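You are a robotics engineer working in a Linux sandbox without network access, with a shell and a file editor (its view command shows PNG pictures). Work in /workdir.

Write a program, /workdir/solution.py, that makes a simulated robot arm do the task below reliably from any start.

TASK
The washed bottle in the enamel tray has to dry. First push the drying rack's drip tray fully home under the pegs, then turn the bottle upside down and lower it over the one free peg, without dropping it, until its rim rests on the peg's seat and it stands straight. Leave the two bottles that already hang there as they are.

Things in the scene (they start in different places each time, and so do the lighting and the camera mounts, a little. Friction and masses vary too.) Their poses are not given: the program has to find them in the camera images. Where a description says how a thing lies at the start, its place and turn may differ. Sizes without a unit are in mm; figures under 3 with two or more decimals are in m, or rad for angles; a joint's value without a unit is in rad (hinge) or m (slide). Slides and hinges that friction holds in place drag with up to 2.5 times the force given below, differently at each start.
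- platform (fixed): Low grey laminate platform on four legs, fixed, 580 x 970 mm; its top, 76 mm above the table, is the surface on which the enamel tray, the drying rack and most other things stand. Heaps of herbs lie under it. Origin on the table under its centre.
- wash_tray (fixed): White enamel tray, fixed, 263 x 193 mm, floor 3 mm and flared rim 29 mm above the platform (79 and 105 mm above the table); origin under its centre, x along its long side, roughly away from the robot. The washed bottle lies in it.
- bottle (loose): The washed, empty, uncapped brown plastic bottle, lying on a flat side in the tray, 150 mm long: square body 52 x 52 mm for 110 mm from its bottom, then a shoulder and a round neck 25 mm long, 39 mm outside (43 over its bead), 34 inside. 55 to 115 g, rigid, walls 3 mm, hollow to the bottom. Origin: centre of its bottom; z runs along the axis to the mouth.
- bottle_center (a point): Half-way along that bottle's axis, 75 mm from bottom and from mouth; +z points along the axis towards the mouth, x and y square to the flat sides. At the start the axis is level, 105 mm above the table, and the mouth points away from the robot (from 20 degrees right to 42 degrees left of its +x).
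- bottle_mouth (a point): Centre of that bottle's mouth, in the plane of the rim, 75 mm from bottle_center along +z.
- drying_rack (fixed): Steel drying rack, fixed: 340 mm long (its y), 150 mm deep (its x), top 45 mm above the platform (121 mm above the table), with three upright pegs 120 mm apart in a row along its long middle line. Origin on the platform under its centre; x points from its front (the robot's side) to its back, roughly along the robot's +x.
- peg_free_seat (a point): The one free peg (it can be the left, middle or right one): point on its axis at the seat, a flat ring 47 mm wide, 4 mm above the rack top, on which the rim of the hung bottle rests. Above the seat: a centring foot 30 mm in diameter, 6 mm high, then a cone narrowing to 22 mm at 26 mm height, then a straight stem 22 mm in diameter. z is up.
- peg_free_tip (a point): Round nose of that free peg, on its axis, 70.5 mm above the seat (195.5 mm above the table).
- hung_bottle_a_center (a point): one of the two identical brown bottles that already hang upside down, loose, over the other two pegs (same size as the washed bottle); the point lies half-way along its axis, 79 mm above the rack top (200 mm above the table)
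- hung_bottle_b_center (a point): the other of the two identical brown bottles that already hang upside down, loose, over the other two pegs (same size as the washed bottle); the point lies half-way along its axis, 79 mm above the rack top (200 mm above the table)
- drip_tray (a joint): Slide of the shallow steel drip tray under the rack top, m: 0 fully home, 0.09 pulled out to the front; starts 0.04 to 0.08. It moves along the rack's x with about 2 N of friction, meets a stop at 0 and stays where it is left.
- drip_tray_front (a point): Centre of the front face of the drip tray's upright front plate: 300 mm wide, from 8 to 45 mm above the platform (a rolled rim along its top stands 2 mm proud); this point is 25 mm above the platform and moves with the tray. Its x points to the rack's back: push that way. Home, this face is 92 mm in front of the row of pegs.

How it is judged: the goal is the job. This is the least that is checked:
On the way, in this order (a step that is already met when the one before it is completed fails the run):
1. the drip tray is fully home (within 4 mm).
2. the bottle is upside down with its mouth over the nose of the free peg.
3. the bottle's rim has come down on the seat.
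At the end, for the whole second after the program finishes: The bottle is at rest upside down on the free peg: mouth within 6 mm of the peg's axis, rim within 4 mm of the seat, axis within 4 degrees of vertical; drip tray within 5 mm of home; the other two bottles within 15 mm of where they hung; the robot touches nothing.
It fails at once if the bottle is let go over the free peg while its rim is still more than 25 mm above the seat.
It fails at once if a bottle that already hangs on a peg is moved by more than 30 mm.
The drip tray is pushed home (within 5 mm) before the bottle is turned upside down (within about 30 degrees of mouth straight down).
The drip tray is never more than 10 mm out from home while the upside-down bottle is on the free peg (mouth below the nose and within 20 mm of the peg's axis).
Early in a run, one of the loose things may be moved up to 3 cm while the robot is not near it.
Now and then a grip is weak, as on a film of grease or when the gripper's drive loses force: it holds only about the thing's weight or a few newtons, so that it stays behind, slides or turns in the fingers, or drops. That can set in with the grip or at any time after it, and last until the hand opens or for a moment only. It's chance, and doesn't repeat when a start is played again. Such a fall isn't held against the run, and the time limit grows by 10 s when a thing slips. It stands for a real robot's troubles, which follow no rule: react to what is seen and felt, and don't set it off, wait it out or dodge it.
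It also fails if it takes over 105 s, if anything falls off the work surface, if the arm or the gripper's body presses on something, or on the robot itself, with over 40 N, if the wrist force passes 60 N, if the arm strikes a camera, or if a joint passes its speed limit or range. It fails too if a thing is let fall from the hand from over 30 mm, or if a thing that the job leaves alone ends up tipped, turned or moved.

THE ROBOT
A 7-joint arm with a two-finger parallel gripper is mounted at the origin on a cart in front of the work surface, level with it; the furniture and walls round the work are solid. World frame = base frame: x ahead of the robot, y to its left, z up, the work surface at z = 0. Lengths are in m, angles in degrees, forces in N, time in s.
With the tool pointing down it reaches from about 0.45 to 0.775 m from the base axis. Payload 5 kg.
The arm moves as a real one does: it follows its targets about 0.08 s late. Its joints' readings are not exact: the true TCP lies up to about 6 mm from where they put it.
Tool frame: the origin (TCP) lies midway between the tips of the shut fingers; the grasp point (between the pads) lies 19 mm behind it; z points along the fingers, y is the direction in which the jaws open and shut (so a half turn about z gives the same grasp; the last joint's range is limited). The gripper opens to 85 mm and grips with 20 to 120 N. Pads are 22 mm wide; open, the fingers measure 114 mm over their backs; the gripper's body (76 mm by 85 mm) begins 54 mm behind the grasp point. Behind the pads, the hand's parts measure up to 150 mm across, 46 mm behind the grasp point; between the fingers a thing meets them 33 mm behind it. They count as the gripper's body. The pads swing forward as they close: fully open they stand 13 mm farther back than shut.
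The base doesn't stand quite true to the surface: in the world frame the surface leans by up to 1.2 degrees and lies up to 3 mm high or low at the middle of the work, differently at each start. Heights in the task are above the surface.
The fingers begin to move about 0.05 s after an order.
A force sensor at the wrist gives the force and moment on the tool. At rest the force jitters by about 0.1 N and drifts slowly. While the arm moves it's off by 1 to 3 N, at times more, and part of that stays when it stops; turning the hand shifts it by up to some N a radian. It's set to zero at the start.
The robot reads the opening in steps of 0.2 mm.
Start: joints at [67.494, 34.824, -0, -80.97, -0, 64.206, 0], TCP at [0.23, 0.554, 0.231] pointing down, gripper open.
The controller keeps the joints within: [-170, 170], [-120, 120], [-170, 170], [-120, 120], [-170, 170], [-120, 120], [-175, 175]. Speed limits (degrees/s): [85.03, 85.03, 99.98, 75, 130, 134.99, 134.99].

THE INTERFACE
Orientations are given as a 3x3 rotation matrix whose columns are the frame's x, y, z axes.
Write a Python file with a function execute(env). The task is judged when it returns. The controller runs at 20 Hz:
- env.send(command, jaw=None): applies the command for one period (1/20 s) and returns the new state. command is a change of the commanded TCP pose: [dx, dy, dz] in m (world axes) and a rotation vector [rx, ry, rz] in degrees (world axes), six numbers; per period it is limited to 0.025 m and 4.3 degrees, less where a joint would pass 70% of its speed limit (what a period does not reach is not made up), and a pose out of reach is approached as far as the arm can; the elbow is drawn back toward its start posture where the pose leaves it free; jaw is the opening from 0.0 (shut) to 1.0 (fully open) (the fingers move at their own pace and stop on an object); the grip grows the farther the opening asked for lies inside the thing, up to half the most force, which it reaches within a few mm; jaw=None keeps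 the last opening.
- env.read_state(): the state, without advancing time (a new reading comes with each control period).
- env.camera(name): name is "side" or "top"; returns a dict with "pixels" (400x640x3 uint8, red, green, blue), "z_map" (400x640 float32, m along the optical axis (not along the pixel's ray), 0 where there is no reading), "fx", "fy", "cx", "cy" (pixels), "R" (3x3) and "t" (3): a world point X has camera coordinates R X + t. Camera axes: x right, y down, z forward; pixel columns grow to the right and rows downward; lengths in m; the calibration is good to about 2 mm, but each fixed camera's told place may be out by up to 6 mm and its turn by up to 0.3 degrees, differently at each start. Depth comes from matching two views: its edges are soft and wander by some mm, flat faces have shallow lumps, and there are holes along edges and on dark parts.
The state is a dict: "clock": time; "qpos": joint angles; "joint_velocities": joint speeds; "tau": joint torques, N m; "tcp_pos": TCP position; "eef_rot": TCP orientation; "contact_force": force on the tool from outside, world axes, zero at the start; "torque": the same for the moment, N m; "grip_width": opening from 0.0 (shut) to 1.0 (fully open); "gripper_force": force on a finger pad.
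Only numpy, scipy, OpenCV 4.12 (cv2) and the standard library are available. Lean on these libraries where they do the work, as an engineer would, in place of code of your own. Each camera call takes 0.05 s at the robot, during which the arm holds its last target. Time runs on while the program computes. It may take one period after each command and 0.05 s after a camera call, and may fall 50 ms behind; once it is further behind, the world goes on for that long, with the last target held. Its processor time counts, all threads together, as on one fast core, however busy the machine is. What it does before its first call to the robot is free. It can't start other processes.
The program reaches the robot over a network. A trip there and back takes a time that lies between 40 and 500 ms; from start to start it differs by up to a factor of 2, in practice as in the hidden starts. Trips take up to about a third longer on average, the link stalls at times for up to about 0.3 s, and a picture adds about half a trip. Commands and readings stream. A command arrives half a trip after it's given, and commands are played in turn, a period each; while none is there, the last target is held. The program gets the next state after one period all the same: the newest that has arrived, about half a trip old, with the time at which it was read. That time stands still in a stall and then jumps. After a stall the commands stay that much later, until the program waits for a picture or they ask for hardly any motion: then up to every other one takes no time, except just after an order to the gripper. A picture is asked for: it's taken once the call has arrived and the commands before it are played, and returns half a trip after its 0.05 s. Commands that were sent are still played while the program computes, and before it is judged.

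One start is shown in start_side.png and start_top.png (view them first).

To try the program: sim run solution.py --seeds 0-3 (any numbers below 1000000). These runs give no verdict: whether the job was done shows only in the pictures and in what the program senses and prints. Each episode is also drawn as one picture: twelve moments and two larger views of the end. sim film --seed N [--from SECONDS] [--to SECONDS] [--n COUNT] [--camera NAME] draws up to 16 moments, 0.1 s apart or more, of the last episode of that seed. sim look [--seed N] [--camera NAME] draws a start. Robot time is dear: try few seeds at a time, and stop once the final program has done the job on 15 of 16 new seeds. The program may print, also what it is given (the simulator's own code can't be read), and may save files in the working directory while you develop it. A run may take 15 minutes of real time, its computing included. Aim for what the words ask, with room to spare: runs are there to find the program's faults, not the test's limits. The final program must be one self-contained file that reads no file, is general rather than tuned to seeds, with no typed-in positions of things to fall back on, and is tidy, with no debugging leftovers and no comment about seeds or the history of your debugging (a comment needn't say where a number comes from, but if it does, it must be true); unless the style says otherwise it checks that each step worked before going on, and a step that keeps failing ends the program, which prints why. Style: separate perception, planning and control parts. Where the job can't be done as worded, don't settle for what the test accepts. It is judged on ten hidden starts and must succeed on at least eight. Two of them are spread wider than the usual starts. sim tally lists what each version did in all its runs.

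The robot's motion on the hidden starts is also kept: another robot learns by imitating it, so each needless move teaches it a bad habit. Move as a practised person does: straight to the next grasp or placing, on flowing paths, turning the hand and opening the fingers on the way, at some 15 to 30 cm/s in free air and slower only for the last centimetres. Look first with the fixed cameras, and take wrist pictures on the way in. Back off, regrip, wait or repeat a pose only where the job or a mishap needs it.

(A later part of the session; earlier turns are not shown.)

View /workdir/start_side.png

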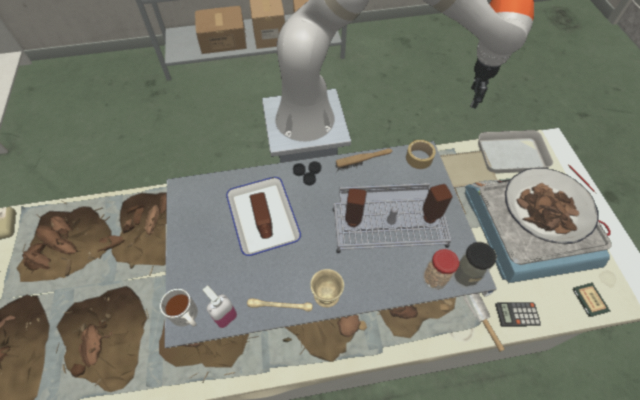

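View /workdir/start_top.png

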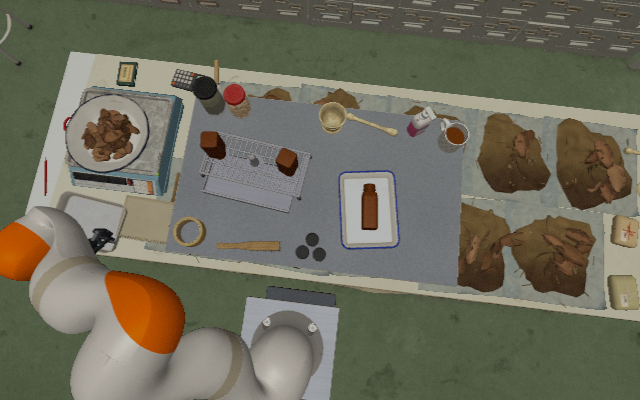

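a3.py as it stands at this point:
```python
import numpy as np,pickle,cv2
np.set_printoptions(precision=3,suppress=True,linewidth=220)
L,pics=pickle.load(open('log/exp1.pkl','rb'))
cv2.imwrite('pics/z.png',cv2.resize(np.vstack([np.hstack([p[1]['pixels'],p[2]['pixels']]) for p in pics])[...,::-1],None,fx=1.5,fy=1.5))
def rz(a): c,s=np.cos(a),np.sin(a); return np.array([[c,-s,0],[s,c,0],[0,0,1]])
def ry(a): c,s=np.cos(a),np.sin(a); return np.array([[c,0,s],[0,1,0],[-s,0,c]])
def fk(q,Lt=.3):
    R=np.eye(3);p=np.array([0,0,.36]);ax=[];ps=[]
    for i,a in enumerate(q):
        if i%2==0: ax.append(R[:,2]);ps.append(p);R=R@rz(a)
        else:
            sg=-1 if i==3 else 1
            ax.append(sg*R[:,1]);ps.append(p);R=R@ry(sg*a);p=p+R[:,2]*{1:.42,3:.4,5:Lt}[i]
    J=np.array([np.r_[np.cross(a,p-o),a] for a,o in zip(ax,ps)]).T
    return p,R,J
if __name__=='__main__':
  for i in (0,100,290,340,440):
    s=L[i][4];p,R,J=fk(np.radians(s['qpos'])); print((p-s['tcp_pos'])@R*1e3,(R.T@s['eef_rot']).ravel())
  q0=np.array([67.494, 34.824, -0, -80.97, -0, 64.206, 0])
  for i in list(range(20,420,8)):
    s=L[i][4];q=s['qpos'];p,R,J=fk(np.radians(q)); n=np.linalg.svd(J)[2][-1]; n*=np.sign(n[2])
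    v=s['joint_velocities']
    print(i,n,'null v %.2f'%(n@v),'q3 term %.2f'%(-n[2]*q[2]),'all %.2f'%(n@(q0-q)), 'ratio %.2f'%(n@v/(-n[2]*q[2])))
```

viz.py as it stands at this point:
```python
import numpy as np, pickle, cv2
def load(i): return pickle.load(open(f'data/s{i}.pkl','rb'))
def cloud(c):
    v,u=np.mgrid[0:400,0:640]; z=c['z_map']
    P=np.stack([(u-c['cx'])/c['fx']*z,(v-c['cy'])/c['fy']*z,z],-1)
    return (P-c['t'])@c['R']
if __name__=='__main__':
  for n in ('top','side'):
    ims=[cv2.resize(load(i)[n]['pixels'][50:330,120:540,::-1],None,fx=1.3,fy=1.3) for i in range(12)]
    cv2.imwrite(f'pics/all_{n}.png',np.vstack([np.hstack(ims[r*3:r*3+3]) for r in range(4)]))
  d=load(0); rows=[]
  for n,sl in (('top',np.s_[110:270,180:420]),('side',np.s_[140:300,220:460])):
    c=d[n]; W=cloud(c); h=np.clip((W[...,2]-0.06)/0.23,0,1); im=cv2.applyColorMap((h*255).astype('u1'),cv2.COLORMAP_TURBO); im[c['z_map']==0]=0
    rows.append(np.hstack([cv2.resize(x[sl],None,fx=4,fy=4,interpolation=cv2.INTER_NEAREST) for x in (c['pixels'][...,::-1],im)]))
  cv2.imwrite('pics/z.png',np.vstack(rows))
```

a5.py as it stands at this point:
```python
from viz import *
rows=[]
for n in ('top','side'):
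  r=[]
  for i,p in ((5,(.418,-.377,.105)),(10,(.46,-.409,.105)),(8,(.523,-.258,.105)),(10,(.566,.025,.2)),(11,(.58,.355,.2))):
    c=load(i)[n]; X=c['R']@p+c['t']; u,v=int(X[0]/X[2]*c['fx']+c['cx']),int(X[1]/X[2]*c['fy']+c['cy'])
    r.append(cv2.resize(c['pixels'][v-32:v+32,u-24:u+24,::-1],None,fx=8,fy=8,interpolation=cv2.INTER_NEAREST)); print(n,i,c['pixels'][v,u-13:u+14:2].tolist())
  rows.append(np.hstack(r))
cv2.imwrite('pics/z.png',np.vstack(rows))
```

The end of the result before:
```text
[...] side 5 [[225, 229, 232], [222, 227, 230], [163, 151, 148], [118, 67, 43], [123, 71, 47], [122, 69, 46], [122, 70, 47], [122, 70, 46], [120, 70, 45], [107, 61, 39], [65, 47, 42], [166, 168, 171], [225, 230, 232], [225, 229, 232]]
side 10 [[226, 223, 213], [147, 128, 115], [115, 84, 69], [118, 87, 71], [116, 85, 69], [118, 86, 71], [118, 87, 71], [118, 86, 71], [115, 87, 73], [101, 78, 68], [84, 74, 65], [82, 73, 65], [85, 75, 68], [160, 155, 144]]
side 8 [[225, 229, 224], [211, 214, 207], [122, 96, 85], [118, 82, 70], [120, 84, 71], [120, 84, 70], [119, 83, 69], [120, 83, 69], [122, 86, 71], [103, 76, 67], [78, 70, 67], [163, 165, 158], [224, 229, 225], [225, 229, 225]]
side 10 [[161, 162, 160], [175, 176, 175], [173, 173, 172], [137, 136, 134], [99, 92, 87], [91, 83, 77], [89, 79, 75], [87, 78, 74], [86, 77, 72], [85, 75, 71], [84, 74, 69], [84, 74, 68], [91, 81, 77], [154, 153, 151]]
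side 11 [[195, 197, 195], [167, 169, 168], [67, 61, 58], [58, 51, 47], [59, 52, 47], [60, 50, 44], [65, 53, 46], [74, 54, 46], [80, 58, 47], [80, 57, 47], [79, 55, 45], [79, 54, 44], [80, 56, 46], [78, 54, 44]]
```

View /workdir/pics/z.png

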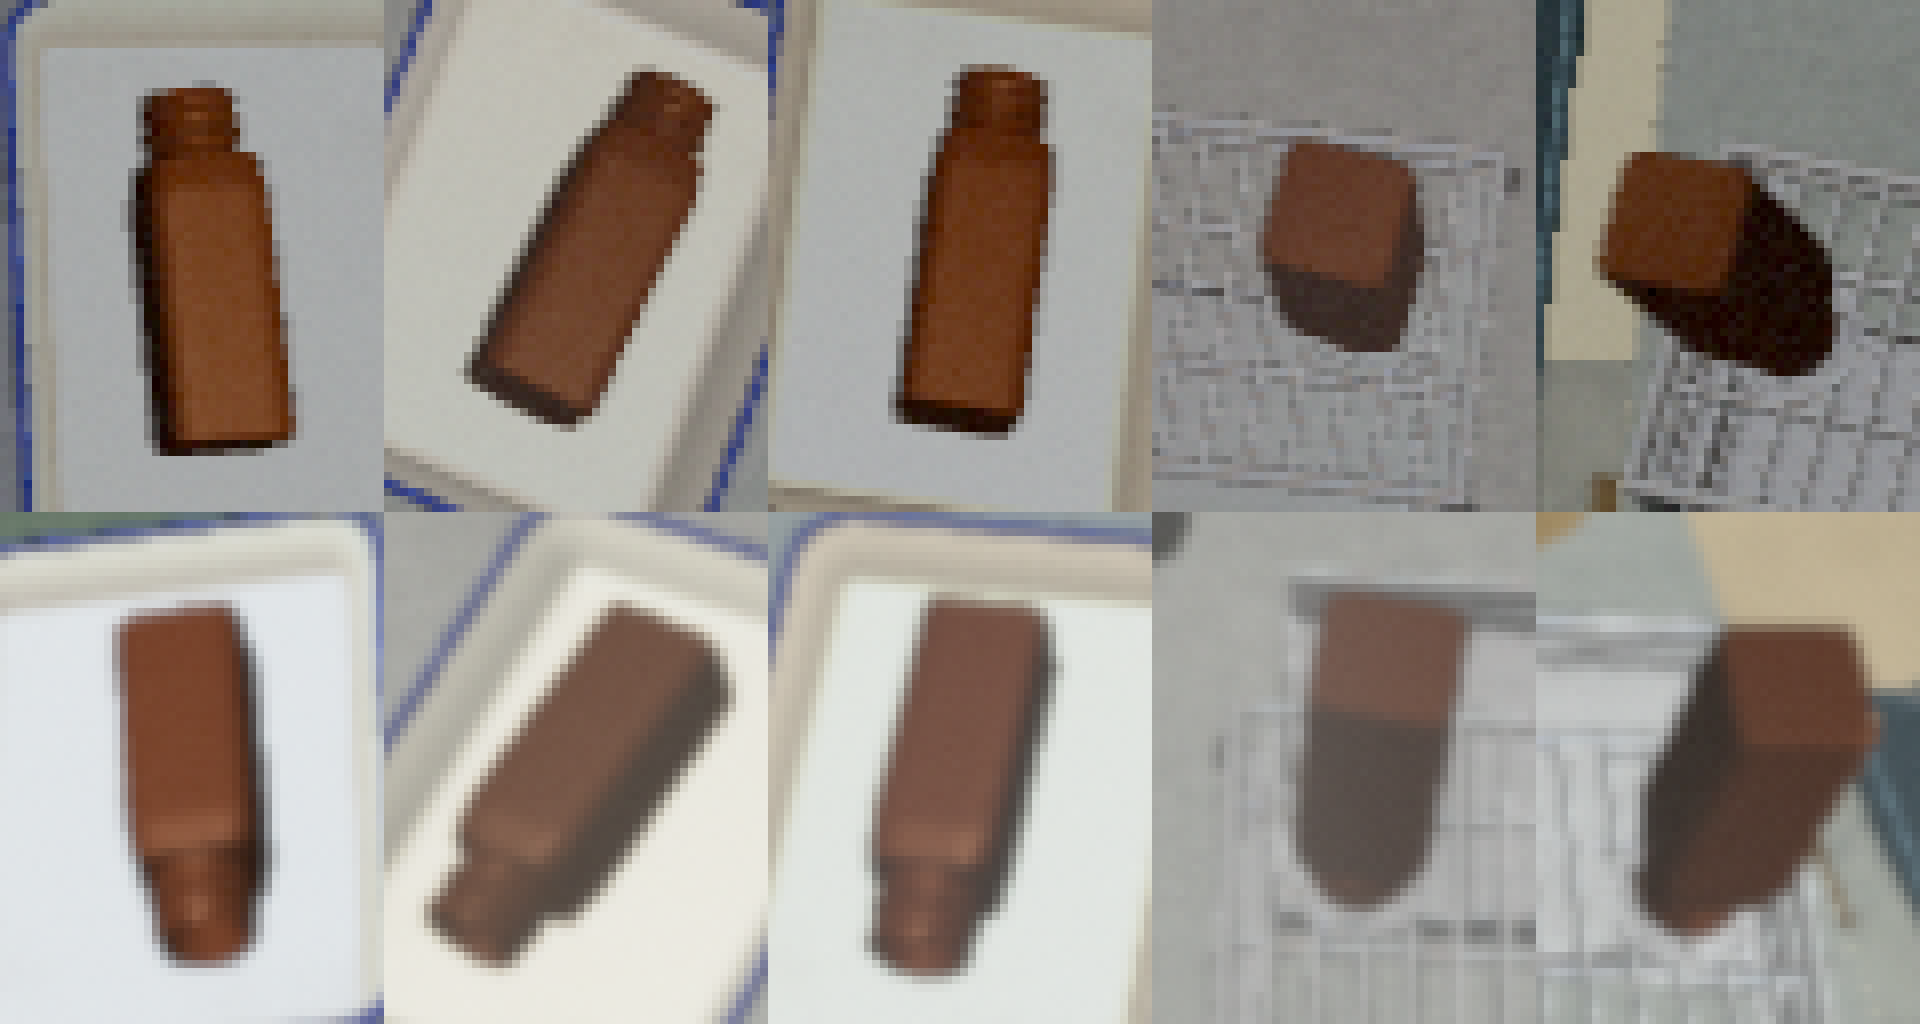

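```bash
cd /workdir; cat > a6.py <<'E'
import numpy as np,pickle
from a3 import fk
from scipy.spatial.transform import Rotation as Ro
np.set_printoptions(precision=1,suppress=True,linewidth=220)
L,_=pickle.load(open('log/exp1.pkl','rb'))
F=np.diag([-1,-1,1.])
for k in (.025,):
    q=np.radians(L[0][4]['qpos']); out=[]
    for c,p,R,j,s in L:
        for it in range(3):
            pp,RR,J=fk(q,.2994); e=np.r_[p-pp,Ro.from_matrix(R@(RR@F).T).as_rotvec()]
            Ji=J.T@np.linalg.inv(J@J.T+1e-6*np.eye(6)); dq=Ji@e
            if it==0: dq+=(np.eye(7)-Ji@J)@(-k*q*[0,0,1,0,1,0,0])
            q=q+dq
        out.append(np.degrees(q))
    for i in range(0,372,12): print(i,out[i],L[i+7][4]['qpos']-out[i])
E
python3 a6.py
```

```text
0 [ 67.5  34.8  -0.  -81.    0.   64.2   0.1] [-0.  -0.  -0.  -0.1  0.  -0.   0.1]
12 [ 65.6  30.8  -3.1 -88.3   1.8  61.    7.6] [-0.2 -0.4 -0.3 -0.7  0.2 -0.3  0.8]
24 [ 60.9  24.5  -9.1 -99.8   4.5  56.1  21.4] [-0.2 -0.1 -0.  -0.2 -0.  -0.1  0.4]
36 [  54.1   20.5  -14.6 -107.5    6.4   52.8   33.5] [-0.1  0.   0.2  0.  -0.1  0.  -0. ]
48 [  48.6   19.4  -15.8 -109.9    6.6   51.6   39.5] [ 0.4  0.  -0.5  0.   0.2  0.  -0.2]
60 [  45.5   25.   -12.3 -112.4    7.5   43.4   38.8] [ 1.2  0.1 -1.5  0.   0.9  0.2 -0.8]
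72 [  43.    29.7   -9.3 -113.4    7.6   37.5   38.8] [ 1.8  0.2 -2.2 -0.   1.8  0.2 -1.6]
84 [  41.2   30.    -7.8 -112.7    6.4   37.7   39.3] [ 2.8  0.3 -3.6  0.1  2.9  0.3 -2.6]
96 [  36.3   32.9   -6.6 -107.1    5.5   40.3   36.5] [ 3.2  0.1 -3.8 -0.2  3.2  0.1 -2.5]
108 [  32.8   35.3   -5.5 -102.6    4.7   42.4   34.8] [ 2.4  0.1 -3.2 -0.1  2.7  0.2 -2.1]
120 [  31.7   35.6   -4.5 -101.9    3.9   42.7   35.1] [ 1.9  0.1 -2.5 -0.   2.1  0.1 -1.7]
132 [  30.8   35.9   -3.8 -101.2    3.2   43.    35.3] [ 1.5  0.1 -2.  -0.   1.7  0.1 -1.3]
144 [  30.    36.3   -3.1 -100.6    2.7   43.3   35.5] [ 1.2  0.  -1.6 -0.   1.3  0.1 -1.1]
156 [ 29.2  36.6  -2.6 -99.9   2.2  43.6  35.5] [ 0.9  0.  -1.2 -0.   1.1  0.1 -0.8]
168 [ 28.7  36.8  -2.1 -99.4   1.9  43.8  35.6] [ 0.8 -0.  -0.9 -0.1  0.9  0.4 -0.7]
180 [ 28.5  36.5  -1.8 -99.6   1.5  43.9  36. ] [ 0.6 -0.  -0.7 -0.1  0.7  0.2 -0.5]
192 [  29.6   32.    -1.5 -101.5    1.1   46.6   37.5] [ 0.5  0.  -0.6 -0.   0.5  0.  -0.4]
204 [ 29.5  22.2  -1.4 -95.6   0.6  62.2  37.9] [ 0.4  1.2 -0.6 -1.1  0.3 -2.3 -0.2]
216 [ 29.2  18.1  -1.3 -89.7   0.4  72.2  37.8] [ 0.3 -0.  -0.4 -0.   0.1 -0.  -0.2]
228 [ 23.   12.8  -3.  -98.4   0.   66.1  26. ] [ 0.9  0.5 -0.1  0.7  0.1  0.5  1.1]
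240 [   8.8    7.    -8.6 -109.4    3.1   55.7   -3.2] [ 1.6  0.2  0.2  0.6 -0.4  0.8  2.7]
252 [ -12.    10.6  -14.1 -110.6   15.5   49.4  -45.5] [ 0.9  0.  -0.9  0.   0.1  0.1  0.1]
264 [ -31.9   20.2  -11.9 -102.5   26.4   51.5  -75.9] [ 1.7 -0.2 -1.6 -0.3  0.4  0.1  0.2]
276 [-39.7  24.   -8.  -98.3  27.4  52.9 -82.5] [ 0.8  0.  -1.  -0.   0.5  0.2 -0.4]
288 [-42.   23.9  -5.  -98.3  25.9  52.5 -81.4] [-0.6 -0.   0.8  0.  -0.4 -0.1  0.3]
300 [-43.7  23.2  -2.7 -98.7  25.9  52.4 -78. ] [ 0.3 -0.1 -0.4 -0.1  0.4  0.1  0.5]
312 [ -43.9   18.5   -1.5 -102.5   32.9   51.6  -59.9] [ 0.2 -0.1 -0.3 -0.1  0.2 -0.   0.2]
324 [ -41.2    9.4   -0.3 -110.2   42.    45.2  -30. ] [ 0.2  0.5 -0.6  0.4 -0.2  0.5 -1.7]
336 [ -35.    -0.3    2.9 -116.4   41.1   33.1   11.8] [ 1.   0.2 -1.2  0.1  0.1  0.3 -0.9]
348 [ -32.2   -5.2    9.8 -117.2   24.2   25.8   56.5] [ 1.3  0.  -1.2  0.  -0.4 -0.   0.3]
360 [ -30.4   -6.1   10.7 -117.9   20.2   23.9   68.1] [ 1.3  0.  -1.2 -0.  -0.4 -0.1  0.4]
```

```bash
cd /workdir; mkdir -p parts; cat > parts/0_head.py <<'E'
"""Push the drip tray home, then hang the washed bottle upside down on the free peg.

Perception fits models of the platform, the bottles and the rack to the two fixed
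cameras. Planning picks a slanted grasp near the bottle's bottom together with a
heading of the hand at the peg, so that one turn of the wrist inverts the bottle,
and tries its paths on a model of the arm. Control streams the paths and makes the
two contacts (tray stop, peg seat) by feel.

Poses are 4x4 matrices in the robot's base frame; units are m, rad, N and s.
"""
from collections import deque
from dataclasses import dataclass
from itertools import product

import cv2
import numpy as np
from scipy import ndimage
from scipy.interpolate import BPoly
from scipy.optimize import least_squares
from scipy.spatial.transform import Rotation

# ======================================================================================
# Sizes and geometry
# ======================================================================================

PLATFORM_TOP = 0.076
BOTTLE_LENGTH, BODY_LENGTH, NECK_START = 0.150, 0.110, 0.125
BODY_HALF, BODY_CORNER, NECK_RADIUS = 0.026, 0.006, 0.0205
PEG_PITCH, PEG_HEIGHT = 0.120, 0.0705
SEAT_HEIGHT, PLATE_TOP = 0.049, 0.045      # above the platform
PLATE_HOME = 0.092                         # in front of the row of pegs
JAW_SPAN, GRASP_POINT, PAD_HALF = 0.085, 0.019, 0.011
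PERIOD = 0.05
DEG = np.pi / 180
HALF_TURN = np.diag([-1.0, -1.0, 1.0, 1.0])


class Failure(Exception):
    """A step cannot be done; the message says why."""


def unit(v):
    return v / np.linalg.norm(v, axis=-1, keepdims=True)


def pose(position=(0, 0, 0), rotvec=(0, 0, 0)):
    T = np.eye(4)
    T[:3, :3] = cv2.Rodrigues(np.asarray(rotvec, float))[0]
    T[:3, 3] = position
    return T


def frame(origin, z, x_hint):
    """Pose with the given z axis and its x axis as near x_hint as possible."""
    z = unit(np.asarray(z, float))
    y = unit(np.cross(z, x_hint))
    T = np.eye(4)
    T[:3] = np.column_stack([np.cross(y, z), y, z, origin])
    return T


def shifted(T, offset):
    T = T.copy()
    T[..., :3, 3] += offset
    return T


def to_world(T, points):
    return points @ np.swapaxes(T[..., :3, :3], -1, -2) + T[..., None, :3, 3]


def to_local(T, points):
    return (points - T[..., None, :3, 3]) @ T[..., :3, :3]


def point(T, x=0.0, y=0.0, z=0.0):
    return T[..., :3, :] @ np.array([x, y, z, 1.0])


def turn_between(A, B):
    """Rotation vectors (world axes) that take the orientations A to B."""
    R = B[..., :3, :3] @ np.swapaxes(A[..., :3, :3], -1, -2)
    return Rotation.from_matrix(R.reshape(-1, 3, 3)).as_rotvec().reshape(R.shape[:-1])


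def angle_between(a, b):
    return np.arccos(np.clip(a @ b, -1, 1))


def bottle_distance(points):
    """Signed distance to the bottle's outside, for points in the bottle's frame."""
    x, y, z = np.abs(points[..., 0]), np.abs(points[..., 1]), points[..., 2]
    taper = np.clip((z - BODY_LENGTH) / (NECK_START - BODY_LENGTH), 0, 1)
    flat = (BODY_HALF - BODY_CORNER) * (1 - taper)
    radius = BODY_CORNER + (NECK_RADIUS - BODY_CORNER) * taper
    x, y = x - flat, y - flat
    side = np.hypot(np.maximum(x, 0), np.maximum(y, 0)) + np.minimum(np.maximum(x, y), 0) - radius
    end = np.abs(z - BOTTLE_LENGTH / 2) - BOTTLE_LENGTH / 2
    return np.hypot(np.maximum(side, 0), np.maximum(end, 0)) + np.minimum(np.maximum(side, end), 0)


def ring(z, flat, radius, count=16):
    """Points round a square with rounded corners (a circle if flat is 0) at height z."""
    a = (np.arange(count) + 0.5) * 2 * np.pi / count
    xy = np.column_stack([np.cos(a), np.sin(a)])
    return np.column_stack([flat * np.sign(xy) + radius * xy, np.full(count, z)])


def body_ring(z, count=16):
    return ring(z, BODY_HALF - BODY_CORNER, BODY_CORNER, count)

E
cat > parts/1_perc.py <<'E'

# ======================================================================================
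# Perception
# ======================================================================================

CAMERAS = ("top", "side")
CONVEX_PARTS = (
    np.vstack([body_ring(0), body_ring(BODY_LENGTH), ring(NECK_START, 0, NECK_RADIUS)]),
    np.vstack([ring(NECK_START, 0, NECK_RADIUS), ring(BOTTLE_LENGTH, 0, NECK_RADIUS)]),
)
GOOD_FIT = 0.6
LOOSE = 1.0     # a prior spread wide enough to leave the parameter free


class View:
    """One picture with its points in the world. `fix` corrects the camera's told pose."""

    def __init__(self, shot, fix=np.eye(4), grey=np.ones(3)):
        self.focal = np.array([shot["fx"], shot["fy"]])
        self.centre = np.array([shot["cx"], shot["cy"]])
        told = np.eye(4)
        told[:3, :3], told[:3, 3] = shot["R"].T, -shot["R"].T @ shot["t"]
        self.pose = fix @ told
        depth = shot["z_map"]
        self.valid = depth > 0
        rows, cols = np.indices(depth.shape, dtype=np.float32)
        local = np.dstack([(cols - shot["cx"]) / shot["fx"] * depth,
                           (rows - shot["cy"]) / shot["fy"] * depth, depth])
        self.points = cv2.transform(local.astype(np.float32), self.pose[:3])
        self.colour = shot["pixels"].astype(np.float32) / grey.astype(np.float32)
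        self.shade = (self.colour[..., 1] + self.colour[..., 2]) / 2
        red, green, blue = cv2.split(cv2.GaussianBlur(self.colour, (3, 3), 0))
        self.brown = ((red - green > 0.025) & (green - blue > -0.06)
                      & (green + blue < 1.45) & (red < 1.25))

    def project(self, points):
        local = to_local(self.pose, points)
        return local[:, :2] / local[:, 2:] * self.focal + self.centre

    def heights(self, level):
        return cv2.transform(self.points, np.linalg.inv(level)[2:3])


def sample(image, pixels, order=1):
    return ndimage.map_coordinates(image, [pixels[..., 1], pixels[..., 0]], order=order,
                                   mode="nearest")


def fit_platform(view):
    """The platform's top: a frame at its middle with z up, its outline (x, y) and colour."""
    points = view.points[::2, ::2].astype(float)
    near = view.valid[::2, ::2] & (np.abs(points[..., 2] - PLATFORM_TOP) < 0.03)
    terms = np.dstack([points[..., :2], np.ones(near.shape)])
    flat = near
    for tolerance in (0.015, 0.008, 0.005, 0.005):
        labels, count = ndimage.label(ndimage.binary_opening(flat))
        if count == 0:
            raise Failure("the platform is not in view")
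        flat = labels == 1 + np.argmax(np.bincount(labels.ravel())[1:])
        plane = np.linalg.lstsq(terms[flat], points[flat][:, 2], rcond=None)[0]
        top, flat = flat, near & (np.abs(terms @ plane - points[..., 2]) < tolerance)
    outline = cv2.minAreaRect(points[top][:, :2].astype(np.float32))
    middle = [*outline[0], plane @ [*outline[0], 1]]
    level = frame(middle, [-plane[0], -plane[1], 1], [1, 0, 0])
    return level, cv2.boxPoints(outline), np.median(view.colour[::2, ::2][top], axis=0)


def outline_samples(view, bottle):
    """Points (bottle frame) on the bottle's outline in a view, with outward image normals."""
    hulls = []
    for part in CONVEX_PARTS:
        pixels = view.project(to_world(bottle, part))
        order = cv2.convexHull(pixels.astype(np.float32), returnPoints=False).ravel()
        step = np.roll(pixels[order], -1, axis=0) - pixels[order]
        normals = unit(step[:, ::-1] * [1, -1])
        hulls.append((part[order], pixels[order], np.linalg.norm(step, axis=1), normals))
    points, directions = [], []
    for (corners, _, lengths, normals), (_, other, _, other_normals) in zip(hulls, hulls[::-1]):
        marks = np.r_[0, np.cumsum(lengths)]
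        along = np.arange(0.5, marks[-1], 1.0)
        edge = np.searchsorted(marks, along) - 1
        share = ((along - marks[edge]) / lengths[edge])[:, None]
        local = corners[edge] * (1 - share) + np.roll(corners, -1, axis=0)[edge] * share
        pixels = view.project(to_world(bottle, local))
        exposed = (pixels @ other_normals.T - np.sum(other * other_normals, 1)).max(1) > 0.1
        points.append(local[exposed])
        directions.append(normals[edge][exposed])
    return np.vstack(points), np.vstack(directions)


def match_outline(view, bottle, reach):
    """Search up to `reach` pixels across the model's outline for the brown bottle's edge.

    Returns the matched model points, their normals, the edges' pixels and the outline's length.
    """
    local, normals = outline_samples(view, bottle)
    pixels = view.project(to_world(bottle, local))
    offsets = np.arange(-reach - 2, reach + 2.1, 0.5)
    lines = pixels[:, None] + offsets[:, None] * normals[:, None]
    shade, brown = sample(view.shade, lines), sample(view.brown, lines, order=0)
    rise = np.where(brown[:, :-8] & ~brown[:, 8:], shade[:, 6:-2] - shade[:, 2:-6], 0)
    best = rise.argmax(1)
    found = rise.max(1) > 0.15
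    window = best[:, None] + np.arange(8)
    slope = np.maximum(np.take_along_axis(np.diff(shade), window, 1), 0) + 1e-9
    offset = np.sum(slope * (offsets[window] + 0.25), 1) / slope.sum(1)
    return local[found], normals[found], (pixels + offset[:, None] * normals)[found], len(local)


def covered(view, bottle, margin):
    """Mask of the pixels that lie more than `margin` pixels inside the bottle's outline."""
    mask = np.zeros(view.valid.shape, np.uint8)
    for part in CONVEX_PARTS:
        hull = cv2.convexHull(np.round(view.project(to_world(bottle, part))).astype(np.int32))
        cv2.fillConvexPoly(mask, hull, 1)
    return cv2.erode(mask, np.ones((2 * margin + 1,) * 2, np.uint8)).astype(bool)


def fit_bottle(views, guess, spread, pivot=BOTTLE_LENGTH / 2):
    """Fit the bottle's outline and surface to the views; returns its pose and a 0..1 score.

    `spread` is the prior on shift and turn along the guess's axes, about the point `pivot`
    on its axis.
    """
    spread = np.asarray(spread, float)
    before, after = guess @ pose([0, 0, pivot]), pose([0, 0, -pivot])

    def placed(x):
        return before @ pose(x[:3], x[3:]) @ after

    def soft(error, independent):
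        """Bounded errors, weighted as so many independent readings."""
        return error / np.sqrt(1 + (error / 2) ** 2) * np.sqrt(independent / max(len(error), 1))

    def residuals(x, data, blur):
        bottle, parts = placed(x), [x / spread]
        for view, (local, normals, edges, _), surface in data:
            gaps = np.sum((view.project(to_world(bottle, local)) - edges) * normals, 1)
            parts.append(soft(gaps / (0.3 * blur), len(gaps) / 4))
            gaps = bottle_distance(to_local(bottle, surface))
            parts.append(soft(gaps / (0.003 * blur), min(len(gaps) / 10, 4)))
        return np.concatenate(parts)

    x = np.zeros(6)
    for reach, blur in ((6, 6), (3, 2.5), (1.5, 1)):
        data = [(view, match_outline(view, placed(x), reach),
                 view.points[covered(view, placed(x), 2) & view.brown & view.valid][::3])
                for view in views]
        x = least_squares(residuals, x, args=(data, blur), x_scale=[0.01] * 3 + [0.2] * 3,
                          ftol=1e-3, max_nfev=8).x
    bottle, scores = placed(x), []
    for view, (local, normals, edges, length), _ in data:
        gaps = np.sum((view.project(to_world(bottle, local)) - edges) * normals, 1)
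        scores.append(np.sum(np.abs(gaps) < 0.8) / length)
    return bottle, max(scores)


@dataclass
class Rack:
    pose: np.ndarray        # on the platform under the middle peg, x to the back, z up
    hung: list              # poses of the two hung bottles
    seat: np.ndarray        # centre of the free peg's seat


class Scene:
    """What the cameras tell about the work, in one frame shared by both of them."""

    def __init__(self, shots):
        fits = {name: fit_platform(View(shot)) for name, shot in shots.items()}
        self.grey = {name: fit[2] for name, fit in fits.items()}
        self.outline = fits["top"][1]
        self.level = self._common_level([fit[0] for fit in fits.values()])
        self.up = self.level[:3, 2]
        self.fix = {name: self._laid_on_level(fit[0]) for name, fit in fits.items()}

        # The hung bottles tie the two cameras together sideways.
        views = dict(zip(shots, self.views(shots)))
        guesses = self._hung_guesses(views["top"])
        hung = {name: self._fit_hung([view], guesses) for name, view in views.items()}
        middles = {name: (a[:3, 3] + b[:3, 3]) / 2 for name, (a, b) in hung.items()}
        shift = {name: np.mean(list(middles.values()), 0) - middles[name] for name in shots}
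        self.fix = {name: shifted(self.fix[name], shift[name]) for name in shots}
        self.first = self.views(shots)
        guesses = [shifted(bottle, shift["top"]) for bottle in hung["top"]]
        self.rack = self._find_rack(self._fit_hung(self.first, guesses))

    def views(self, shots):
        return [View(shot, self.fix[name], self.grey[name]) for name, shot in shots.items()]

    def height(self, position):
        return (position - self.level[:3, 3]) @ self.up

    @staticmethod
    def _common_level(levels):
        """Mean of the cameras' planes, its height drawn towards the platform's known one."""
        mean = np.mean(levels, axis=0)
        mean[2, 3] += 0.7 * (PLATFORM_TOP - mean[2, 3])
        return frame(mean[:3, 3], mean[:3, 2], [1, 0, 0])

    def _laid_on_level(self, seen):
        """The small motion that lays one camera's platform plane on the common one."""
        return shifted(self.level, seen[:3, 3] - self.level[:3, 3]
                       - self.up * self.height(seen[:3, 3])) @ np.linalg.inv(seen)

    def _over_platform(self, points):
        return cv2.pointPolygonTest(self.outline, tuple(map(float, points[:, :2].mean(0))), False) > 0

    def _blobs(self, view, mask, least):
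        """Point sets of the mask's connected parts over the platform, largest first."""
        count, labels, stats, _ = cv2.connectedComponentsWithStats(mask.astype(np.uint8))
        blobs = [view.points[labels == k].astype(float) for k in range(1, count)
                 if stats[k, cv2.CC_STAT_AREA] >= least]
        return sorted(filter(self._over_platform, blobs), key=len, reverse=True)

    def _upright(self, points, height, sign):
        """An upright (sign 1) or inverted (-1) bottle squared up to the points' footprint."""
        footprint = to_local(self.level, points)[:, :2].astype(np.float32)
        centre, _, angle = cv2.minAreaRect(footprint)
        return self.level @ frame([*centre, height], [0, 0, sign],
                                  [np.cos(angle * DEG), np.sin(angle * DEG), 0])

    def _hung_guesses(self, view):
        top = SEAT_HEIGHT + BOTTLE_LENGTH
        mask = view.brown & view.valid & (np.abs(view.heights(self.level) - top) < 0.012)
        blobs = self._blobs(view, mask, 100)
        if len(blobs) < 2:
            raise Failure("the two hung bottles were not found")
        return [self._upright(blob, top, -1) for blob in blobs[:2]]

    @staticmethod
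    def _fit_hung(views, guesses):
        spread = [LOOSE, LOOSE, 1e-4, 0.1 * DEG, 0.1 * DEG, LOOSE]
        return [fit_bottle(views, guess, spread)[0] for guess in guesses]

    def _find_rack(self, hung):
        right, left = sorted((b[:3, 3] - self.up * self.height(b[:3, 3]) for b in hung),
                             key=lambda foot: foot[1])
        pitches = np.linalg.norm(left - right) / PEG_PITCH
        if min(abs(pitches - 1), abs(pitches - 2)) > 0.1:
            raise Failure("the hung bottles do not match the row of pegs")
        pitch, between = unit(left - right) * PEG_PITCH, (left + right) / 2
        layouts = ([(between, between)] if pitches > 1.5 else
                   [(between + s * pitch / 2, between + s * pitch * 1.5) for s in (-1, 1)])
        cloud = np.vstack([view.points[view.valid] for view in self.first])

        def peg_points(layout):
            offset = cloud - layout[1].astype(np.float32)
            stem = offset[(np.abs(offset[:, 0]) < 0.018) & (np.abs(offset[:, 1]) < 0.018), 2]
            return np.sum(np.abs(stem - SEAT_HEIGHT - 0.7 * PEG_HEIGHT) < 0.4 * PEG_HEIGHT)

        middle, free = max(layouts, key=peg_points)
        if peg_points((middle, free)) < 15:
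            raise Failure("the free peg was not found")
        return Rack(frame(middle, self.up, np.cross(pitch, self.up)), hung,
                    free + self.up * SEAT_HEIGHT)

    def tray_opening(self, views):
        """How far the drip tray is out: from the foremost ridge in front of the pegs."""
        openings, steps = [], np.arange(0.105, -0.012, -0.001)
        across = np.linspace(-0.135, 0.135, 70)
        grid = np.stack(np.broadcast_arrays(-PLATE_HOME - steps[:, None], across, PLATE_TOP), -1)
        for view in views:
            pixels = view.project(to_world(self.rack.pose, grid.reshape(-1, 3)))
            heights = np.where(view.valid, view.heights(self.level), np.nan)
            heights = sample(heights, pixels).reshape(grid.shape[:2])
            heights = np.ma.masked_where(~(heights < PLATE_TOP + 0.015), heights)
            profile = np.ma.median(heights, axis=1).filled(PLATE_TOP)
            edge = 0.018
            first = np.argmax((profile[1:] > edge) & (profile[:-1] <= edge))
            openings.append(np.interp(edge, profile[first:first + 2], steps[first:first + 2]))
        return openings

    def _loose_brown(self, view):
        """Mask of brown points above the platform that are not the hung bottles'."""
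        heights = view.heights(self.level)
        mask = view.brown & view.valid & (heights > 0.008) & (heights < 0.45)
        points = view.points[mask]
        mask[mask] = np.all([bottle_distance(to_local(bottle, points)) > 0.012
                             for bottle in self.rack.hung], axis=0)
        return mask

    def _resting_guesses(self, blob):
        """Guesses, each with its spread, for a bottle that shows as this blob of points."""
        axis = np.linalg.svd(blob - blob.mean(0), full_matrices=False)[2][0]
        heights = self.height(blob)
        top = np.percentile(heights, 85)
        free = [0.02, 0.02, 0.02, 0.3, 0.3, LOOSE]
        if top < 2 * BODY_HALF + 0.009:
            axis = unit(axis - self.up * (axis @ self.up))
            crest = blob[heights > top - 0.012]
            centre = crest.mean(0) + self.up * (top - BODY_HALF - self.height(crest.mean(0)))
            spread = [0.002, 0.02, 0.02, LOOSE, 0.5 * DEG, 0.5 * DEG]
        else:
            centre, spread = blob.mean(0) - self.up * BODY_HALF * 0.7, free
        ends = np.percentile((blob - centre) @ axis, [1, 99])
        centre = centre + axis * ends.mean()
        guesses = []
        if 0.11 < np.ptp(ends) < 0.18:
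            guesses += [(frame(centre - a * BOTTLE_LENGTH / 2, a, self.up), spread)
                        for a in (axis, -axis)]
        if heights.max() > BOTTLE_LENGTH - 0.015:
            top = np.percentile(heights, 95)
            crest = blob[heights > top - 0.05]
            guesses += [(self._upright(crest, top, -1), free),
                        (self._upright(crest, top - BOTTLE_LENGTH, 1), free)]
        return guesses

    def find_bottle(self, views):
        """The washed bottle wherever it rests, or None."""
        for view in views:
            for blob in self._blobs(view, self._loose_brown(view), 200):
                fits = [fit_bottle(views, *guess) for guess in self._resting_guesses(blob)]
                bottle, score = max(fits, key=lambda fit: fit[1], default=(None, 0))
                if score > GOOD_FIT:
                    return bottle
        return None

    def find_held_bottle(self, views, tool, expected):
        """The bottle between the fingers, which may have slid or swung in them, or None."""
        pads = point(tool, z=-GRASP_POINT)
        cloud = np.vstack([view.points[self._loose_brown(view)] for view in views])
        cloud = cloud[np.linalg.norm(cloud - pads, axis=1) < BOTTLE_LENGTH + 0.02][::3]
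        if len(cloud) < 30:
            return None
        swings = [pose(pads, tool[:3, 1] * a) @ shifted(expected, -pads)
                  for a in np.arange(-120, 121, 5) * DEG]
        guesses = np.array([T @ pose([0, 0, slide]) for T in swings
                            for slide in (0, -0.012, 0.012, -0.024, 0.024)])
        misfit = np.minimum(np.abs(bottle_distance(to_local(guesses, cloud))), 0.015).mean(1)
        guess = guesses[np.argmin(misfit)]
        spread = [0.01, 0.01, 0.01, 1 * DEG, 5 * DEG, 1 * DEG]
        bottle, score = fit_bottle(views, guess, spread)
        return bottle if score > GOOD_FIT / 2 else None

E
cat parts/0_head.py parts/1_perc.py > perc.py
cat > t1.py <<'E'
from perc import *
import perc, time, pickle
from viz import load
np.set_printoptions(precision=1,suppress=True,linewidth=220)
def crop(view,b,z=6):
    l,n=outline_samples(view,b); px=view.project(to_world(b,l)); c=px.mean(0).astype(int)-[26,32]
    im=cv2.resize(np.clip(view.colour[c[1]:c[1]+64,c[0]:c[0]+52,::-1]*150,0,255).astype('u1'),None,fx=z,fy=z,interpolation=cv2.INTER_NEAREST)
    for p in px: cv2.circle(im,tuple(((p-c+.5)*z).astype(int)),1,(0,255,0),-1)
    return im
if __name__=='__main__':
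  rows=[]
  for i in range(12):
    d=load(i); t=time.process_time(); S=Scene({n:d[n] for n in CAMERAS}); t1=time.process_time(); b=S.find_bottle(S.first); t2=time.process_time(); o=S.tray_opening(S.first); t3=time.process_time()
    bs=S.find_bottle(S.first[1:]); 
    per=[[fit_bottle([v],h,[1,1,1e-4,.002,.002,1]) for h in S.rack.hung] for v in S.first]
    print(i,'t %.2f %.2f %.2f'%(t1-t,t2-t1,t3-t2),'seat',S.rack.seat*1e3,'pitch %.1f'%(1e3*np.linalg.norm(S.rack.hung[0][:3,3]-S.rack.hung[1][:3,3])),'open',np.array(o)*1e3,'b',point(b,z=.075)*1e3,'h %.1f'%(S.height(point(b,z=.075))*1e3),'side-only',(point(bs,z=.075)-point(b,z=.075))*1e3,'hung diff',(per[0][0][0]-per[1][0][0])[:2,3]*1e3,'sc',[round(x[1],2).item() for p in per for x in p], [round(fit_bottle([v],b,[.002,1,1,1,.01,.01])[1],2).item() for v in S.first], 'lev',S.level[:3,3]*1e3)
    if i in (0,4,10,11): rows.append(np.hstack([crop(v,x) for v in S.first for x in S.rack.hung+[b]]))
  cv2.imwrite('pics/z.png',np.vstack(rows))
  L,pics=pickle.load(open('log/exp1.pkl','rb')); d=load(0); S=Scene({n:d[n] for n in CAMERAS})
  for p in pics: print(np.array(S.tray_opening(S.views({'top':p[2],'side':p[1]})))*1e3)
  print(S.rack.pose*1e3)
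E
OMP_NUM_THREADS=1 OPENBLAS_NUM_THREADS=1 python3 t1.py
```

View /workdir/pics/z.png

```text
0 t 0.27 0.21 0.00 seat [530.2  53.5 127.4] pitch 120.3 open [56.8 55.6] b [ 453.6 -302.5   98.1] h 23.9 side-only [ 1.  -3.   2.8] hung diff [2.5 0. ] sc [0.91, 0.83, 0.89, 0.75] [0.95, 0.75] lev [554.1 -67.9  76.7]
Traceback (most recent call last):
  File "/workdir/t1.py", line 13, in <module>
    d=load(i); t=time.process_time(); S=Scene({n:d[n] for n in CAMERAS}); t1=time.process_time(); b=S.find_bottle(S.first); t2=time.process_time(); o=S.tray_opening(S.first); t3=time.process_time()
                                        ~~~~~^^^^^^^^^^^^^^^^^^^^^^^^^^^
  File "/workdir/perc.py", line 289, in __init__
    guesses = self._hung_guesses(views["top"])
  File "/workdir/perc.py", line 338, in _hung_guesses
    raise Failure("the two hung bottles were not found")
perc.Failure: the two hung bottles were not found
```

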